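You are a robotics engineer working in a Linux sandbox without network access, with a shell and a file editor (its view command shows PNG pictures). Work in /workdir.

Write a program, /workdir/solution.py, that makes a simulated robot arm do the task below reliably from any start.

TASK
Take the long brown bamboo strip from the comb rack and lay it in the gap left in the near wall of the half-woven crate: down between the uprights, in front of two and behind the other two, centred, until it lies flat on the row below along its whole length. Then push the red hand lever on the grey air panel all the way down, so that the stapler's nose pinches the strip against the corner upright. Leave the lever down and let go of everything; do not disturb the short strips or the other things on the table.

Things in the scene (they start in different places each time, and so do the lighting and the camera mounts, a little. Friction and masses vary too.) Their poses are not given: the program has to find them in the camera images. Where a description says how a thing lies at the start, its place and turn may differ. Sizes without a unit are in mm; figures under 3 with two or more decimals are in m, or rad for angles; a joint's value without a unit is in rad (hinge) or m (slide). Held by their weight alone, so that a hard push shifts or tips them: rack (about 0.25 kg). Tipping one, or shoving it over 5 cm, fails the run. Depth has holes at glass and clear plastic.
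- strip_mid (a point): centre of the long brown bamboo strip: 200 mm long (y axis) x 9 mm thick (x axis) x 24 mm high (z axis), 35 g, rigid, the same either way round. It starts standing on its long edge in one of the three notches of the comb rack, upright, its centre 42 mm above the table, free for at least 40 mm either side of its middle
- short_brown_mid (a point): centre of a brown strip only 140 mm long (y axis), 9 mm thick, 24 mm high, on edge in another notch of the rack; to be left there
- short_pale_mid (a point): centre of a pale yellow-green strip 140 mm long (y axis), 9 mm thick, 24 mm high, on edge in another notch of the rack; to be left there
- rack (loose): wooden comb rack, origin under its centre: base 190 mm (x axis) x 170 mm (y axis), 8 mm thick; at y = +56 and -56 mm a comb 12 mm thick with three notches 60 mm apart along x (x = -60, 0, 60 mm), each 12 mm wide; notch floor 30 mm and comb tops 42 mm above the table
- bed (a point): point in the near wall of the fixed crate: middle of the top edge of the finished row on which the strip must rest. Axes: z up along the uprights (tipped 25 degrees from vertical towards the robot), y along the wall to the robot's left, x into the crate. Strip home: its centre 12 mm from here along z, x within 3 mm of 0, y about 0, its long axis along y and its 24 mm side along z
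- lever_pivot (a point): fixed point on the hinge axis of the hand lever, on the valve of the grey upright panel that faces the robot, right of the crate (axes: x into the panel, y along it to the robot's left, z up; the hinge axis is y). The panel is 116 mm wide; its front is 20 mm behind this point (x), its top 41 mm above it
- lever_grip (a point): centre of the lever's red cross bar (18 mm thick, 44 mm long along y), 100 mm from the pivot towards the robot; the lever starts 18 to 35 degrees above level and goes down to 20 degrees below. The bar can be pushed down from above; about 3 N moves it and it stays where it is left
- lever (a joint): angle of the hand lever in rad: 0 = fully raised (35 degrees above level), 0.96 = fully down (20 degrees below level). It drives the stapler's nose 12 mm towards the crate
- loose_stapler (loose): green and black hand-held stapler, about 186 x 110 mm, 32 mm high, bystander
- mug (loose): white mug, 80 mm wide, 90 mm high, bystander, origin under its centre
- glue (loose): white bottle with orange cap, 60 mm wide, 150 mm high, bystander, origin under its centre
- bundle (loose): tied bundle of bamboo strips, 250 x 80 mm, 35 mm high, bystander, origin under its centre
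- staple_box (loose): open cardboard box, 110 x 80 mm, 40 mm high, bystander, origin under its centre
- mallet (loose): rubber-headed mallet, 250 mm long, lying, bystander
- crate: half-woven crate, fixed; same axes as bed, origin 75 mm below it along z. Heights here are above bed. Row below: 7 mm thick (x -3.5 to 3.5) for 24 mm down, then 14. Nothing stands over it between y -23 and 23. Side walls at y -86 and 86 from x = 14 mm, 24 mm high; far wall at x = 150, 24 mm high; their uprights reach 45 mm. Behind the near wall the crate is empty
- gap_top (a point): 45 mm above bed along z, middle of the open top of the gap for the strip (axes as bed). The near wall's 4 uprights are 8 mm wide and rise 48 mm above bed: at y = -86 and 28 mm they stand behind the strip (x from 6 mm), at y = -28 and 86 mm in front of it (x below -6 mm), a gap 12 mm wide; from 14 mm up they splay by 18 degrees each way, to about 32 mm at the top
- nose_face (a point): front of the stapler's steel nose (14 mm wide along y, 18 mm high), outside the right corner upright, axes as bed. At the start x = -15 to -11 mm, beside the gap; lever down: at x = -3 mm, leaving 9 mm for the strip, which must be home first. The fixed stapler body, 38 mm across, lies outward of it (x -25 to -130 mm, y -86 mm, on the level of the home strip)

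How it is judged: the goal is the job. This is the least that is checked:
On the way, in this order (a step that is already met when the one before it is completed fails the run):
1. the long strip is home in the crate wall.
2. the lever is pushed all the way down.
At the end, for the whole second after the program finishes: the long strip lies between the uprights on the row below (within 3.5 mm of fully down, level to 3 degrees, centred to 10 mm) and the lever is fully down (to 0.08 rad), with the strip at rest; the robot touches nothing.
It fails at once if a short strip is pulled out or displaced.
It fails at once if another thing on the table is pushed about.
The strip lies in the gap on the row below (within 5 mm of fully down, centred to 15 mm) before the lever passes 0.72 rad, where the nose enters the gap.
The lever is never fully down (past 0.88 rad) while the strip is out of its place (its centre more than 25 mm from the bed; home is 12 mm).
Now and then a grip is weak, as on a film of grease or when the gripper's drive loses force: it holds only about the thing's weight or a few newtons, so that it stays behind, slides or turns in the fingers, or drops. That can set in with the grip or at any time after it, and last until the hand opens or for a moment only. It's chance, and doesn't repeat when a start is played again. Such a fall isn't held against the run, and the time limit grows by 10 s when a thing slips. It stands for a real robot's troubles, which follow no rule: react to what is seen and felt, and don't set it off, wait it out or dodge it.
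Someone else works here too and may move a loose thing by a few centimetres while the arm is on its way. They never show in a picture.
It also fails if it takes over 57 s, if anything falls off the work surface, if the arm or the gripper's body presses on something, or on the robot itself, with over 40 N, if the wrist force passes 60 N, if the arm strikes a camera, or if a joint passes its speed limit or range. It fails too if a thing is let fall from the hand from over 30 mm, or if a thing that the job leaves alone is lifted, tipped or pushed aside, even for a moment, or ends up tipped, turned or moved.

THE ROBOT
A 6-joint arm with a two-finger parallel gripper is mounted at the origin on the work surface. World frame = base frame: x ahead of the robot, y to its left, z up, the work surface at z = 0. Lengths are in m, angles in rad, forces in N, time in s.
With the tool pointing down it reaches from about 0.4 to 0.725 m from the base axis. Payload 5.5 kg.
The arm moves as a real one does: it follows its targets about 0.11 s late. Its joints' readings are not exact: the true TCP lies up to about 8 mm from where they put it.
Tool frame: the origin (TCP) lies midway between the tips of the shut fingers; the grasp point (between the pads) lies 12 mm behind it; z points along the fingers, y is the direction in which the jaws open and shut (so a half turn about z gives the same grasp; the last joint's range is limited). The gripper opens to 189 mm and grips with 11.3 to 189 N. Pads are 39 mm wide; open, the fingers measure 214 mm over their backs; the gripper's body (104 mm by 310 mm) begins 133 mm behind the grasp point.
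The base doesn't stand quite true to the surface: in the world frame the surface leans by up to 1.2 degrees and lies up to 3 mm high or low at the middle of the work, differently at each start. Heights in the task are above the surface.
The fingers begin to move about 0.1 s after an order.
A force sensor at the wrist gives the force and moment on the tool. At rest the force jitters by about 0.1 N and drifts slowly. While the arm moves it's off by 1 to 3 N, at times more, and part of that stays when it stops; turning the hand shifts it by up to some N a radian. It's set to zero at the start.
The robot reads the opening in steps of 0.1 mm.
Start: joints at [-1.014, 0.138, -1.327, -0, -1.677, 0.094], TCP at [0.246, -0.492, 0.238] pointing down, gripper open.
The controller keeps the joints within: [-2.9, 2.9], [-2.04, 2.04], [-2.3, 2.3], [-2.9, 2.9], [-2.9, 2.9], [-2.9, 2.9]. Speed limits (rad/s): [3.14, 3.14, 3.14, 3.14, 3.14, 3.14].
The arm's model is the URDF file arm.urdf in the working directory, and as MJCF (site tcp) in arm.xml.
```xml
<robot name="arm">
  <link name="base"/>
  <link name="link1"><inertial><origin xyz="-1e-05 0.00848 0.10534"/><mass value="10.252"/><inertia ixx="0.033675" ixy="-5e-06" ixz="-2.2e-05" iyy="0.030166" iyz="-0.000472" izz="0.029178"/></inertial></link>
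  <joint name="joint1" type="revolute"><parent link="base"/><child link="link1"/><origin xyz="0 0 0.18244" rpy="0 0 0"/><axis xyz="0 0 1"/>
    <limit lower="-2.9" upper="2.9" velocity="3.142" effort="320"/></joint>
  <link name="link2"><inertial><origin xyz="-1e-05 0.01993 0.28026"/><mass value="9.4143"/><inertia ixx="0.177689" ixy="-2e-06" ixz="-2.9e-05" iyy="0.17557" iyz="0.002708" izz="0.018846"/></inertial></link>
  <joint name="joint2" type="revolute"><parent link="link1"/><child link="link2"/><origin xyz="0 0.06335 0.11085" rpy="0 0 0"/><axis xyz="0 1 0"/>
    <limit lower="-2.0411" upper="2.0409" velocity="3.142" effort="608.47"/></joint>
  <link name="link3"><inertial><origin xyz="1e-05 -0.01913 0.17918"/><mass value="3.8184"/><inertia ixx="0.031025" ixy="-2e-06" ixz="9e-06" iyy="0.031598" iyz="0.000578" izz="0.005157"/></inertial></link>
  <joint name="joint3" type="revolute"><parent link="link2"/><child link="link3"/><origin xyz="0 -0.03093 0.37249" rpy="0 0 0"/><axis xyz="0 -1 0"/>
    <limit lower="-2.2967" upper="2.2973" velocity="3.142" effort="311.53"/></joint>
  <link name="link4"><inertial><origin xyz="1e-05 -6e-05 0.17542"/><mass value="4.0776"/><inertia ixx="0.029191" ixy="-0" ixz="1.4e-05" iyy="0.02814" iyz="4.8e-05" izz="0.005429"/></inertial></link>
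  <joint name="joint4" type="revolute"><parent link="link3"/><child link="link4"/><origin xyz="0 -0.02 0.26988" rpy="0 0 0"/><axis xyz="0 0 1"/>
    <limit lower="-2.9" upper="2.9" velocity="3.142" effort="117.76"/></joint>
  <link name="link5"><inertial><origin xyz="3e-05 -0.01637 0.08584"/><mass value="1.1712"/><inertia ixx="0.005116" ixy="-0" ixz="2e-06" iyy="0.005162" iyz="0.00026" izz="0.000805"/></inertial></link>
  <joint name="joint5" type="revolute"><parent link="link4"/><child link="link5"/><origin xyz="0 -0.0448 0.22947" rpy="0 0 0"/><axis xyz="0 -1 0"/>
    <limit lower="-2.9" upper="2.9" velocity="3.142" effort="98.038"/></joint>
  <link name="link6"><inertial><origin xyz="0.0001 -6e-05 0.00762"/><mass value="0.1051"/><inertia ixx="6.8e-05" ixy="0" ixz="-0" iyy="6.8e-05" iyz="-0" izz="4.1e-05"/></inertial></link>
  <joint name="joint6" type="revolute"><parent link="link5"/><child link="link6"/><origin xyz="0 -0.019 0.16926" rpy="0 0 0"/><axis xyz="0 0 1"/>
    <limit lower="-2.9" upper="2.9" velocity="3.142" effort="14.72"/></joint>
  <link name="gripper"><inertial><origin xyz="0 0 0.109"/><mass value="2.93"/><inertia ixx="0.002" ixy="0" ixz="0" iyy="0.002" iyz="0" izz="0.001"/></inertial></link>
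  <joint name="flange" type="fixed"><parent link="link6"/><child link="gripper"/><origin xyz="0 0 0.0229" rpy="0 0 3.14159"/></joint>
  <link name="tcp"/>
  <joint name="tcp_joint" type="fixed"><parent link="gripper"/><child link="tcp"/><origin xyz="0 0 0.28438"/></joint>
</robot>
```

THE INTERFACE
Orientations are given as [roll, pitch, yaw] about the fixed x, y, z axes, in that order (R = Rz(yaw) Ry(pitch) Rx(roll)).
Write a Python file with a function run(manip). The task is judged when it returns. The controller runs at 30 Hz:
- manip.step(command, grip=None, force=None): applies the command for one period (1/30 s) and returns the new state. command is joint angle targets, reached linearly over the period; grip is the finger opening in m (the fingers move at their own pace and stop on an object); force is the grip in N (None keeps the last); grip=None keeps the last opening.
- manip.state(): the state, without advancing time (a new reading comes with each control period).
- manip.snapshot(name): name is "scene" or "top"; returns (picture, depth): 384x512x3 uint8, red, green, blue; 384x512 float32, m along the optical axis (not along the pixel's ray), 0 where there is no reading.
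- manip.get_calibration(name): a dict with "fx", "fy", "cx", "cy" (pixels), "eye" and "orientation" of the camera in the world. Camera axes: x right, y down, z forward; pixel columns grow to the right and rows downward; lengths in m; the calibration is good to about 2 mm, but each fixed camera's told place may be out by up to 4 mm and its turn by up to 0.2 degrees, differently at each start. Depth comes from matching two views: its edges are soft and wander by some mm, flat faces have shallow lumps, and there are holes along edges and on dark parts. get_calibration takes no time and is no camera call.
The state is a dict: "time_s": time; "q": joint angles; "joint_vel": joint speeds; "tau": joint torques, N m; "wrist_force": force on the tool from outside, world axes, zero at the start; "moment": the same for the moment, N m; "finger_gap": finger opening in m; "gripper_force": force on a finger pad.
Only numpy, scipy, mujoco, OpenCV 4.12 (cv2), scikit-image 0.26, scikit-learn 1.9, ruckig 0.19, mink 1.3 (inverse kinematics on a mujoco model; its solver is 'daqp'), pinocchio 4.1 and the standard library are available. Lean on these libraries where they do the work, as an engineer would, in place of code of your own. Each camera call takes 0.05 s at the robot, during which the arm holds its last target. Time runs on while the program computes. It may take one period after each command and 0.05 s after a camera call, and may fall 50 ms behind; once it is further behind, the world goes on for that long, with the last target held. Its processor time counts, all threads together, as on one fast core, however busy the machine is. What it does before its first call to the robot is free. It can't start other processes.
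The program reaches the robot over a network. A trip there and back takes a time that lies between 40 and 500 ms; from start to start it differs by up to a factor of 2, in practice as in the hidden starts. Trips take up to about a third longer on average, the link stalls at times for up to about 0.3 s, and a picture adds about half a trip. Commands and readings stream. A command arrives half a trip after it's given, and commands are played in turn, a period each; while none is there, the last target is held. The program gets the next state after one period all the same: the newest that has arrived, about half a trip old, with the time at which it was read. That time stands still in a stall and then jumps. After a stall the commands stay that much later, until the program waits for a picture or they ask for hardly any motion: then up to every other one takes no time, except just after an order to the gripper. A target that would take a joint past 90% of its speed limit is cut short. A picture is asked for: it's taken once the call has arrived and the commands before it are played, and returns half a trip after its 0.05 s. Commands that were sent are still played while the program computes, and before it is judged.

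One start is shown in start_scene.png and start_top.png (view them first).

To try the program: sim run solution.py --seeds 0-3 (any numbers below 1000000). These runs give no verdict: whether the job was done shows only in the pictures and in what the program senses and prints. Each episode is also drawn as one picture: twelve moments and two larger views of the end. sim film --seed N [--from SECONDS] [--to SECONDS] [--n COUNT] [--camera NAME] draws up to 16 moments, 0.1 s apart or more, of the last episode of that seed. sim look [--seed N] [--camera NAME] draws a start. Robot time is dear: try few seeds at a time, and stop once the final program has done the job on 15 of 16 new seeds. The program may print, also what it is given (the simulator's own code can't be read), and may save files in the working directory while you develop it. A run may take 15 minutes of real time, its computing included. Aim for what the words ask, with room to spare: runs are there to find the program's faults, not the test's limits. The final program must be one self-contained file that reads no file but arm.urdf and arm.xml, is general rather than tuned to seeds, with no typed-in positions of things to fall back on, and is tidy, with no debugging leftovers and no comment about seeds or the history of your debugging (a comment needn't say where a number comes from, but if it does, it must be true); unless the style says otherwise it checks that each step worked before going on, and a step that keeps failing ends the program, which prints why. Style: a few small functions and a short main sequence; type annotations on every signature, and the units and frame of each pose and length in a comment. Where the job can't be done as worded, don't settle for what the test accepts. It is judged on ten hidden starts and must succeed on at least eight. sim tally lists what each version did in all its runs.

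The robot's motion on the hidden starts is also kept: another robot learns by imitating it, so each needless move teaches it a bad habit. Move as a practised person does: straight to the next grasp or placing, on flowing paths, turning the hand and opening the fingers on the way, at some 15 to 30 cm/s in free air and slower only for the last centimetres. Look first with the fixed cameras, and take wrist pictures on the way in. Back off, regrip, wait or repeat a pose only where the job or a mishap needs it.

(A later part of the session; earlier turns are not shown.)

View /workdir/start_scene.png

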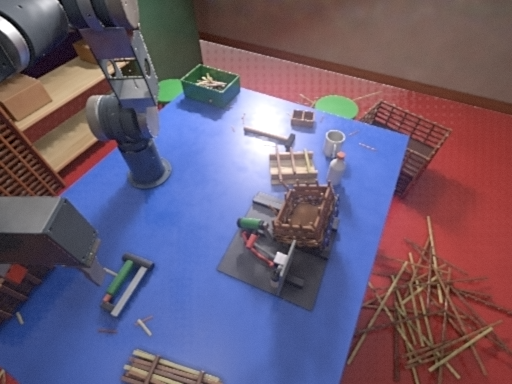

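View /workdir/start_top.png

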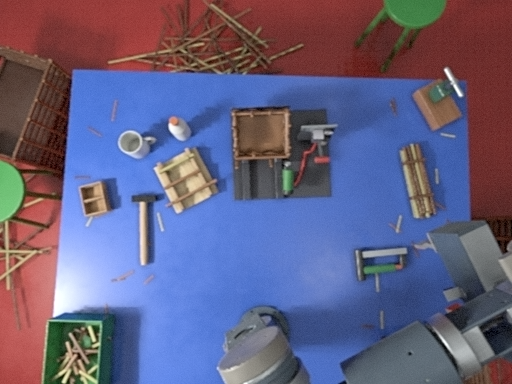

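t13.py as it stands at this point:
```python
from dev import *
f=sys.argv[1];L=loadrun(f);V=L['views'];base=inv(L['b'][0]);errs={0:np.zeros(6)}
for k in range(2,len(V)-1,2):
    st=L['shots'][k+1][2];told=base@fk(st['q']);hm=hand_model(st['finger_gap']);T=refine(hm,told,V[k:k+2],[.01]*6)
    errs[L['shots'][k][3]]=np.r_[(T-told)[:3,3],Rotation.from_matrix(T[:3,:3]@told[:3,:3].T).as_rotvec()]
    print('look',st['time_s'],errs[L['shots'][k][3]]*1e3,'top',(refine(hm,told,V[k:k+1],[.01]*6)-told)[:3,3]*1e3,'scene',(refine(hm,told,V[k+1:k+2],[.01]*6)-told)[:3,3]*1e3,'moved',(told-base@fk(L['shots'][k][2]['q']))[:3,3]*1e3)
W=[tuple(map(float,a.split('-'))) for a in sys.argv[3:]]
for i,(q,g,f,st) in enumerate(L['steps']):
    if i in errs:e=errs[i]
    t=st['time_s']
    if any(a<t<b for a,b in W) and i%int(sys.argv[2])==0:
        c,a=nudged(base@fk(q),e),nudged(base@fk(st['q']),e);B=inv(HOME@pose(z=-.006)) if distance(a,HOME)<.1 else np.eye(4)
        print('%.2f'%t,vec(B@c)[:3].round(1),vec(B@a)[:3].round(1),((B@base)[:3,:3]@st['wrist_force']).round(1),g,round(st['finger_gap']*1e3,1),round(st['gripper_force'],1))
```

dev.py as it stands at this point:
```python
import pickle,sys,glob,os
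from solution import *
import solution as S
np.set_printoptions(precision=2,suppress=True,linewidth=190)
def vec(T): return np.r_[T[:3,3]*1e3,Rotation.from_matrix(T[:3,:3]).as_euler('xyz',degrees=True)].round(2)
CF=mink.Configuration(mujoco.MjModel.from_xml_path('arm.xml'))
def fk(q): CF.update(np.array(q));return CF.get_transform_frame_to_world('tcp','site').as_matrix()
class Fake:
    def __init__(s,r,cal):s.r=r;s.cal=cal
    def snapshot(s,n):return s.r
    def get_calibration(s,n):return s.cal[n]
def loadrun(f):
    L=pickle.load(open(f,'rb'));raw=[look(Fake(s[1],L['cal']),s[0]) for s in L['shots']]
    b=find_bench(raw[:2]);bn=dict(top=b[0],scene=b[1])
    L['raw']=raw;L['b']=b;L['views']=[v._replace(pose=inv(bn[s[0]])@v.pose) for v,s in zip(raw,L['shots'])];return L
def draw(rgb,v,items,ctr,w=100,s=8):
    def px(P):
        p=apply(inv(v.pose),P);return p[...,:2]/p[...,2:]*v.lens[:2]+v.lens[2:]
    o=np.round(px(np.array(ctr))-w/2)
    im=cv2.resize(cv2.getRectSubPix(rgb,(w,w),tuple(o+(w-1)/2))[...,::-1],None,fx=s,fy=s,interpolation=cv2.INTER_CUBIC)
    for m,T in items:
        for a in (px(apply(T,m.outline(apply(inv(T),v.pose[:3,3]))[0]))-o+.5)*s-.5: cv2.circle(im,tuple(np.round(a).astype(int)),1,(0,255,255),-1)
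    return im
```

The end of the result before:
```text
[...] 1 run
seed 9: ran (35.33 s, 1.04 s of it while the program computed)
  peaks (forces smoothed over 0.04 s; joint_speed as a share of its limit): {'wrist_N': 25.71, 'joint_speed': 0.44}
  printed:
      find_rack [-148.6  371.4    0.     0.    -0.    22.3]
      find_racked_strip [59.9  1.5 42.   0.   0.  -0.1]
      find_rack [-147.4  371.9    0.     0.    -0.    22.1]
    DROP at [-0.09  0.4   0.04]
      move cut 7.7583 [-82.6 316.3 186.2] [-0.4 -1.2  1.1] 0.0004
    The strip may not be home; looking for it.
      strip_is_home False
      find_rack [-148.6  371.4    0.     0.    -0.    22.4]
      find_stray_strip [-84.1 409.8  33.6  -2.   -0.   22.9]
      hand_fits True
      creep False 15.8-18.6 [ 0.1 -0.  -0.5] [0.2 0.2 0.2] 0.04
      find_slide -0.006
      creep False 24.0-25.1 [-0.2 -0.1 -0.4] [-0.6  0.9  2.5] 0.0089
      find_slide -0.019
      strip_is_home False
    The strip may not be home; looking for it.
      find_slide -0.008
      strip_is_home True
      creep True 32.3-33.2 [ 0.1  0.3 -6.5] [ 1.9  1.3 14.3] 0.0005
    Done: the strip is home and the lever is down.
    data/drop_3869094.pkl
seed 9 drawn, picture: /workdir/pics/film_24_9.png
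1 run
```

```bash
cd /workdir; python3 t13.py data/drop_3773413.pkl 4 16.6-18.3 22-27;python3 t13.py data/drop_3869094.pkl 3 6-8 18.3-19.8 23.8-26.5; python3 - <<'E'
from dev import *
ims=[]
L=loadrun('data/drop_3773413.pkl');V=L['views']
ims.append(draw(L['shots'][4][1][0],V[4],[(FLAT_STRIP,pose(-.0875,.2174,.0058,yaw=np.radians(-171.7)))],[-.0875,.2174,0],81,8))
ims+=[draw(L['shots'][k][1][0],V[k],[],c,81,8) for k,c in((7,[-.0875,.2174,0]),(9,[0,0,.16]))]
L=loadrun('data/drop_3869094.pkl');V=L['views']
ims.append(draw(L['shots'][4][1][0],V[4],[(STRIP,pose(-.0841,.4098,.0336,yaw=np.radians(22.9)))],[-.0841,.41,0],81,8))
ims+=[draw(L['shots'][k][1][0],V[k],[(STRIP,HOME)],c,81,8) for k,c in((10,[0,0,.12]),(12,[0,0,.12]))]
cv2.imwrite('pics/a.png',np.vstack([np.hstack(ims[:3]),np.hstack(ims[3:])]))
E
```

View /workdir/pics/a.png

```text
look 4.7667 [  3.32   5.75  -1.81  19.    -5.98 -11.16] top [ 2.78  5.03 -0.13] scene [ 3.46  3.77 -3.13] moved [-0.37 -0.3  -0.71]
look 11.175 [ -5.93  -4.33  -3.71   2.53   6.47 -11.27] top [-4.83 -5.85 -2.97] scene [-3.89 -4.64 -4.6 ] moved [ 0.58 -0.87  0.71]
look 14.5583 [  2.13   0.79  -3.52  15.83   0.02 -10.28] top [ 2.2   3.87 -0.47] scene [ 2.34  0.12 -4.06] moved [-0.56 -0.03 -1.13]
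look 21.4 [  0.73  -4.19  -0.15   7.09  -9.6  -11.49] top [ 0.95 -4.63  3.23] scene [-0.75 -3.09 -2.62] moved [-0.43  0.46 -1.83]
16.62 [-87.5 217.6   3.2] [-87.7 218.2   5.3] [4.1 1.7 0.2] 0.04 40.0 0.0
16.74 [-87.5 217.5   1.8] [-87.6 217.9   4.1] [ 3.3  2.  -0.1] 0.04 40.0 0.0
16.89 [-87.5 217.5   0.5] [-87.4 217.4   2.7] [3.  1.8 0.1] 0.04 40.0 0.0
17.01 [-87.5 217.5  -0.7] [-87.4 217.3   1.6] [2.5 2.  5.5] 0.04 40.0 3.2
17.16 [-87.5 217.5   1.8] [-87.4 217.3   1.5] [-6.3  0.8 33.3] 0.04 40.0 16.6
17.28 [-87.5 217.6   3. ] [-87.4 217.3   1.4] [-8.   0.7 40.9] 0.04 40.0 20.2
17.43 [-87.5 217.6   3. ] [-87.4 217.3   1.5] [-5.1  1.6 38.9] 0 40.0 19.4
17.53 [-87.5 217.6   3. ] [-87.6 217.3   1.5] [-5.9  4.2 39.2] 0 39.3 19.8
17.69 [-87.5 217.6   3. ] [-87.6 217.3   1.5] [-5.3  4.2 38.6] 0 39.3 19.2
17.82 [-87.5 217.6   3. ] [-87.6 217.3   1.5] [-5.3  4.3 38.5] 0 39.3 19.2
17.96 [-87.5 217.6   3. ] [-87.6 217.3   1.5] [-5.3  4.3 38.5] 0 39.3 19.2
18.09 [-87.5 217.6   3. ] [-87.6 217.3   1.5] [-5.4  4.3 38.6] 0 39.3 19.2
18.22 [-87.5 217.6   3. ] [-87.6 217.3   1.5] [-5.2  4.2 38.5] 0 39.3 19.2
22.12 [-8.4 -0.2 51.3] [-6.9 -2.1 58.6] [ 1.9  1.9 -0.6] 0 23.9 11.3
22.25 [-8.4 -0.2 50.3] [-8.4 -1.6 52.9] [ 2.3  2.7 -1.9] 0 23.9 11.3
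22.38 [-8.3 -0.2 49.1] [-8.7 -1.4 50.5] [ 3.3  1.8 -1.4] 0 23.9 11.3
22.49 [-8.2 -0.2 47.6] [-8.4 -1.  49.9] [ 2.5  2.1 -0.4] 0 23.9 11.3
22.64 [-8.1 -0.2 46.2] [-8.2 -0.5 48.2] [ 2.6  1.9 -0.8] 0 23.9 11.3
22.76 [-8.  -0.2 44.7] [-8.2 -0.3 47. ] [2.1 1.6 0.2] 0 23.9 11.3
22.92 [-7.9 -0.2 43.3] [-8.  -0.2 45.2] [ 2.7  1.6 -0.7] 0 23.9 11.3
23.05 [-7.8 -0.2 41.8] [-7.9 -0.2 44. ] [2.2 1.8 1.2] 0 23.9 11.3
23.17 [-7.7 -0.2 40.5] [-7.8 -0.2 42.6] [1.9 1.9 0.8] 0 23.9 11.3
23.30 [-7.6 -0.2 39. ] [-7.8 -0.2 41.2] [1.9 1.9 1. ] 0 23.9 11.3
23.43 [-7.5 -0.2 37.6] [-7.6 -0.2 39.9] [2.2 1.7 0.8] 0 23.9 11.3
23.58 [-7.4 -0.2 36.2] [-7.5 -0.2 38.2] [2.1 1.6 0.5] 0 23.9 11.3
23.71 [-7.3 -0.2 34.9] [-7.4 -0.2 36.9] [1.6 1.4 3.3] 0 23.9 11.3
23.84 [-7.2 -0.2 33.7] [-7.2 -0.2 35.9] [-0.9  2.6 18.1] 0 24.0 11.2
23.97 [-7.1 -0.2 32.6] [-6.6 -0.3 35. ] [-0.4  2.1 17.4] 0 24.2 11.3
24.11 [-7.  -0.2 31.7] [-6.  -0.3 34.1] [ 1.7  2.2 14.6] 0 24.4 11.3
24.24 [-6.9 -0.2 30.5] [-5.8 -0.4 32.9] [ 3.   2.9 13.8] 0 24.6 11.3
24.38 [-6.9 -0.2 29.7] [-5.7 -0.4 31.9] [ 3.7  3.1 12. ] 0 24.7 11.3
24.51 [-6.8 -0.2 28.4] [-5.6 -0.4 30.9] [ 3.   4.  13.9] 0 24.8 11.3
24.64 [-6.7 -0.2 27.4] [-5.5 -0.3 29.7] [ 3.3  1.8 10.5] 0 24.8 11.3
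24.78 [-6.6 -0.2 26.4] [-5.4 -0.3 28.6] [ 3.7  1.8 12.8] 0 24.8 11.3
24.92 [-6.5 -0.2 25.1] [-5.3 -0.3 27.4] [3.7 1.5 9. ] 0 24.8 11.3
25.04 [-6.4 -0.2 24.1] [-5.2 -0.3 26.4] [4.3 1.1 8.5] 0 24.7 11.3
25.18 [-6.4 -0.2 22.9] [-5.1 -0.3 25.2] [4.9 1.8 8.3] 0 24.6 11.3
25.32 [-6.3 -0.2 21.7] [-5.  -0.3 24. ] [4.3 1.8 8.6] 0 24.3 11.3
25.45 [-6.2 -0.2 20.5] [-4.8 -0.3 22.8] [5.1 2.1 5.8] 0 23.9 11.1
25.58 [-6.1 -0.2 19.2] [-4.8 -0.3 21.6] [5.4 1.6 5.3] 0 23.2 11.3
25.72 [-6.  -0.2 18. ] [-4.8 -0.2 20.2] [5.3 1.8 5. ] 0 22.8 11.3
25.84 [-5.9 -0.2 16.8] [-4.8 -0.2 19.1] [4.9 1.4 5.3] 0 22.4 11.3
25.98 [-5.8 -0.2 15.5] [-4.5 -0.2 17.7] [7.  2.1 3.6] 0 22.1 11.3
26.11 [-5.8 -0.2 14.7] [-4.6 -0.2 16.5] [7.1 1.9 3.3] 0 21.7 11.3
26.24 [-5.6 -0.2 13.1] [-5.  -0.2 15.4] [7.5 2.1 1.4] 0 21.1 11.3
26.38 [-5.5 -0.2 11.9] [-5.5 -0.2 13.8] [5.5 1.8 0.5] 0 20.0 11.3
26.51 [-5.4 -0.2 10.3] [-5.9 -0.2 12.5] [4.2 1.9 1.8] 0 19.0 11.4
26.65 [-5.4 -0.2 10.3] [-5.7 -0.2 11. ] [4.7 1.7 0.7] 0 18.8 11.4
look 4.625 [11.92  3.6   8.59 16.07 -2.08 -7.87] top [10.84  3.11  9.26] scene [12.98  2.18  8.39] moved [-1.24 -0.74 -1.83]
look 10.9333 [  2.67  -3.06   7.24   0.37  -6.84 -16.77] top [ 2.02 -1.31  7.33] scene [ 2.76 -2.98  7.63] moved [ 0.46 -0.27 -1.  ]
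look 14.9583 [11.61  3.87  7.75 18.74  0.31 -8.35] top [10.    2.78  8.51] scene [12.48  3.43  7.46] moved [-0.4  -0.06 -0.92]
look 22.2917 [  8.2   -2.04  10.39   4.51  -9.14 -12.4 ] top [ 6.53 -1.74 11.56] scene [ 8.01 -2.14 10.02] moved [-0.26  0.32 -1.59]
look 28.0417 [  5.09  -3.09   7.68   1.51  -8.22 -17.28] top [7.   8.19 9.72] scene [ 4.65 -2.68  7.83] moved [-0.18 -0.01 -1.24]
look 29.5167 [  3.48  -2.43   6.35   1.81  -9.18 -14.59] top [ 3.58 -2.28  5.74] scene [ 2.95 -2.25  7.07] moved [-0.48 -0.19  0.18]
look 31.0083 [  4.7   -3.26   6.9    2.55  -6.75 -17.16] top [ 6.29 10.55  7.75] scene [ 4.56 -3.18  7.3 ] moved [ 0.09  0.47 -0.08]
6.04 [-92.2 395.9  36.6] [-92.3 396.   36.9] [ 0.4  0.2 -0.3] 0 39.6 0.0
6.14 [-92.2 395.9  36.6] [-92.2 396.   36.8] [ 0.2  0.2 -0.1] 0 19.2 0.0
6.24 [-92.2 395.9  36.6] [-92.2 396.   36.7] [-0.3  0.2  1.2] 0 8.9 20.0
6.34 [-91.9 396.   37.2] [-92.2 396.   36.7] [-0.3  0.3  2.4] 0 8.9 20.0
6.44 [-90.2 396.8  40.4] [-92.2 396.   36.7] [-0.5  0.3  4. ] 0.013 8.9 20.0
6.54 [-88.9 397.5  45.1] [-92.2 396.   36.7] [-0.9  1.4 19.1] 0.013 8.9 20.0
6.65 [-88.6 397.6  50.1] [-92.4 395.9  36.8] [-0.   0.9 -1.6] 0.013 9.9 0.0
6.74 [-89.  397.4  55.8] [-92.5 395.8  39.7] [-0.6 -0.2 -1.7] 0.013 12.6 0.0
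6.82 [-89.5 397.1  65.4] [-91.6 396.3  43.7] [0.9 0.6 0.6] 0.013 13.0 0.0
6.95 [-90.3 396.1  81.7] [-91.3 396.5  51. ] [ 0.  -0.3 -1.5] 0 13.0 0.0
7.05 [-90.8 392.6 104.8] [-91.1 396.6  61.6] [ 0.4  0.5 -2.8] 0 13.0 0.0
7.14 [-90.5 382.6 131.2] [-91.4 396.4  76.7] [ 0.7 -0.5 -2.4] 0 4.0 0.0
7.22 [-89.  364.3 153.8] [-92.  395.2  94.6] [ 0.6  2.5 -2.3] 0 0.7 0.0
7.35 [-87.  342.9 168.9] [-91.5 385.  126.2] [0.3 1.8 1.1] 0 0.4 0.0
7.45 [-85.2 324.8 177.7] [-87.5 369.7 152. ] [-0.2  1.3  5.4] 0 0.4 0.0
7.54 [-84.  312.4 182.5] [-83.4 351.9 170.1] [ 0.  -0.6  1.9] 0 0.4 0.0
7.62 [-83.4 306.1 184.7] [-82.9 335.4 179.6] [-1.5 -0.2  1. ] 0 0.4 0.0
7.72 [-83.2 304.6 185.2] [-82.7 320.  185.8] [-0.8 -2.   1.7] 0 0.4 0.0
7.84 [-83.2 304.6 185.4] [-82.3 309.6 187.4] [ 0.6 -1.4 -0.7] 0.0 0.4 0.0
7.94 [-83.2 304.6 188.2] [-82.7 306.2 186.7] [-0.3 -0.6 -0.3] 0.0 0.4 0.0
18.38 [-83.9 409.7  28. ] [-83.8 409.7  30.2] [-0.4  0.   0. ] 0.04 40.0 0.0
18.48 [-83.9 409.7  27.9] [-83.8 409.7  29.3] [-0.1 -0.  -0.2] 0.04 40.0 0.0
18.58 [-83.9 409.7  27.9] [-83.8 409.6  28.4] [ 0.1  0.1 -0.1] 0.04 40.0 0.0
18.69 [-83.9 409.7  27.9] [-83.9 409.6  27.9] [ 0.  -0.1 -0.3] 0 40.0 0.0
18.77 [-83.9 409.7  27.9] [-83.8 409.6  27.9] [-0.1 -0.1 -0.4] 0 40.0 0.0
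18.89 [-83.9 409.7  27.9] [-83.9 409.6  27.9] [-6.7 -2.7 -0.6] 0 29.8 0.0
18.96 [-83.9 409.7  27.9] [-83.9 409.6  27.8] [-1.3 -0.4  0. ] 0 12.3 0.2
19.09 [-83.9 409.7  27.9] [-83.9 409.6  27.8] [-0.1 -0.2 -0.4] 0 8.9 20.0
19.16 [-83.2 410.1  29.2] [-83.9 409.6  27.8] [-0.2 -0.1 -0.4] 0 8.9 20.0
19.28 [-81.4 411.2  33.2] [-83.9 409.6  27.8] [-0.  -0.1 -0.3] 0 8.9 20.0
19.38 [-80.5 411.8  38.1] [-83.9 409.6  27.7] [-3.2  0.2 22.9] 0 8.9 20.0
19.49 [-80.6 411.9  43.1] [-84.3 409.3  28.8] [-0.6 -0.7 -2.5] 0 8.9 20.0
19.58 [-81.  411.6  49.6] [-83.3 409.8  33.4] [-0.2 -1.  -0.4] 0 8.9 20.0
19.66 [-81.6 411.1  61.4] [-82.8 410.2  37.1] [ 0.2 -0.4  0.2] 0 8.9 20.0
19.78 [-82.2 409.5  80. ] [-82.6 410.2  45.3] [ 0.5  0.8 -0.8] 0 8.9 20.0
23.83 [0.6 1.8 8.2] [ 1.4  1.2 19. ] [-0.7 -0.8 -0.6] 0 8.9 11.3
23.93 [0.6 1.8 5. ] [ 1.   1.7 13.8] [-0.5 -0.7 -0.6] 0 8.9 11.3
24.02 [0.6 1.8 4.5] [0.9 2.  9.3] [-0.5 -0.5 -0.3] 0 8.9 11.3
24.13 [0.6 1.8 4.5] [0.6 2.2 5.5] [-1.6 -0.7 -0.8] 0 8.9 11.3
24.23 [0.6 1.8 3.3] [0.6 2.2 4.6] [-0.9 -0.5 -0.6] 0 8.9 11.3
24.33 [0.6 1.8 2.1] [0.7 2.2 4.4] [-0.7 -0.5  0.4] 0 8.9 11.3
24.41 [0.6 1.8 1.5] [0.9 2.1 3.8] [-0.4 -0.7 -0.1] 0 8.9 11.3
24.52 [0.6 1.8 0.5] [1.  2.1 2.5] [-0.6 -0.7 -0.5] 0 8.9 11.3
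24.62 [ 0.6  1.8 -0.7] [0.5 2.1 1.6] [-1.3 -0.7 -0.2] 0 8.9 11.3
24.71 [ 0.6  1.8 -1.4] [0.6 2.1 0.8] [-0.6 -0.2  0.4] 0 8.9 11.3
24.82 [ 0.6  1.8 -2.5] [ 0.6  2.1 -0.4] [-0.9 -0.3 -0.4] 0 8.9 11.3
24.93 [ 0.6  1.8 -3.4] [ 0.6  2.1 -1.3] [-1.3 -0.5  0. ] 0 8.9 11.3
25.02 [ 0.6  1.8 -3.7] [ 0.6  2.  -2.3] [-1.  -0.4  0.1] 0 8.9 11.3
25.13 [ 0.6  1.8 -3.7] [ 0.7  2.  -3.2] [-1.   0.3  2.9] 0 8.9 11.3
25.23 [ 0.6  1.8 -3.7] [ 0.7  2.  -3.6] [-0.9  0.1  2.7] 0.028 8.9 11.3
25.30 [ 0.6  1.8 -3.7] [ 0.7  2.  -3.6] [-0.9  0.1  3. ] 0.028 8.9 11.3
25.43 [ 0.6  1.8 -3.7] [ 0.7  2.  -3.7] [-0.6 -0.6  0.6] 0.028 15.4 0.0
25.52 [ 0.6  1.8 -3.7] [ 0.6  2.  -3.8] [-0.4 -0.8  0.5] 0.028 26.2 0.0
25.63 [ 1.   1.7 -3.2] [ 0.6  2.  -3.8] [-0.5 -0.5  0.6] 0.028 27.8 0.0
25.73 [2.9 1.3 0.8] [ 0.6  2.  -3.8] [-0.4 -0.8  0.6] 0.028 27.9 0.0
25.82 [3.8 1.1 9.1] [ 0.6  2.  -3.8] [-0.6 -0.5  0.5] 0.028 27.9 0.0
25.93 [ 4.   1.  18.1] [-1.   2.4 -3.8] [ 1.4 -1.  -0.8] 0.028 27.9 0.0
26.03 [ 4.1  1.  27.1] [-3.   3.6  1.4] [-1.7  0.3 -0.6] 0.028 27.9 0.0
26.07 [ 4.1  1.  36.1] [-2.   3.8  4.7] [-0.6 -0.8 -0.9] 0.028 27.9 0.0
26.23 [ 4.2  1.  45.1] [ 2.5  3.3 21.9] [-0.3  0.2  2.5] 0.028 27.9 0.0
26.32 [ 4.5 -1.2 54.4] [ 3.6  2.4 25.6] [ 0.9 -1.2  0.3] 0.0 27.9 0.0
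26.43 [ 5.9 -9.  64.8] [ 3.2  1.8 31.6] [-1.2 -0.6 -1. ] 0.0 27.9 0.0
```

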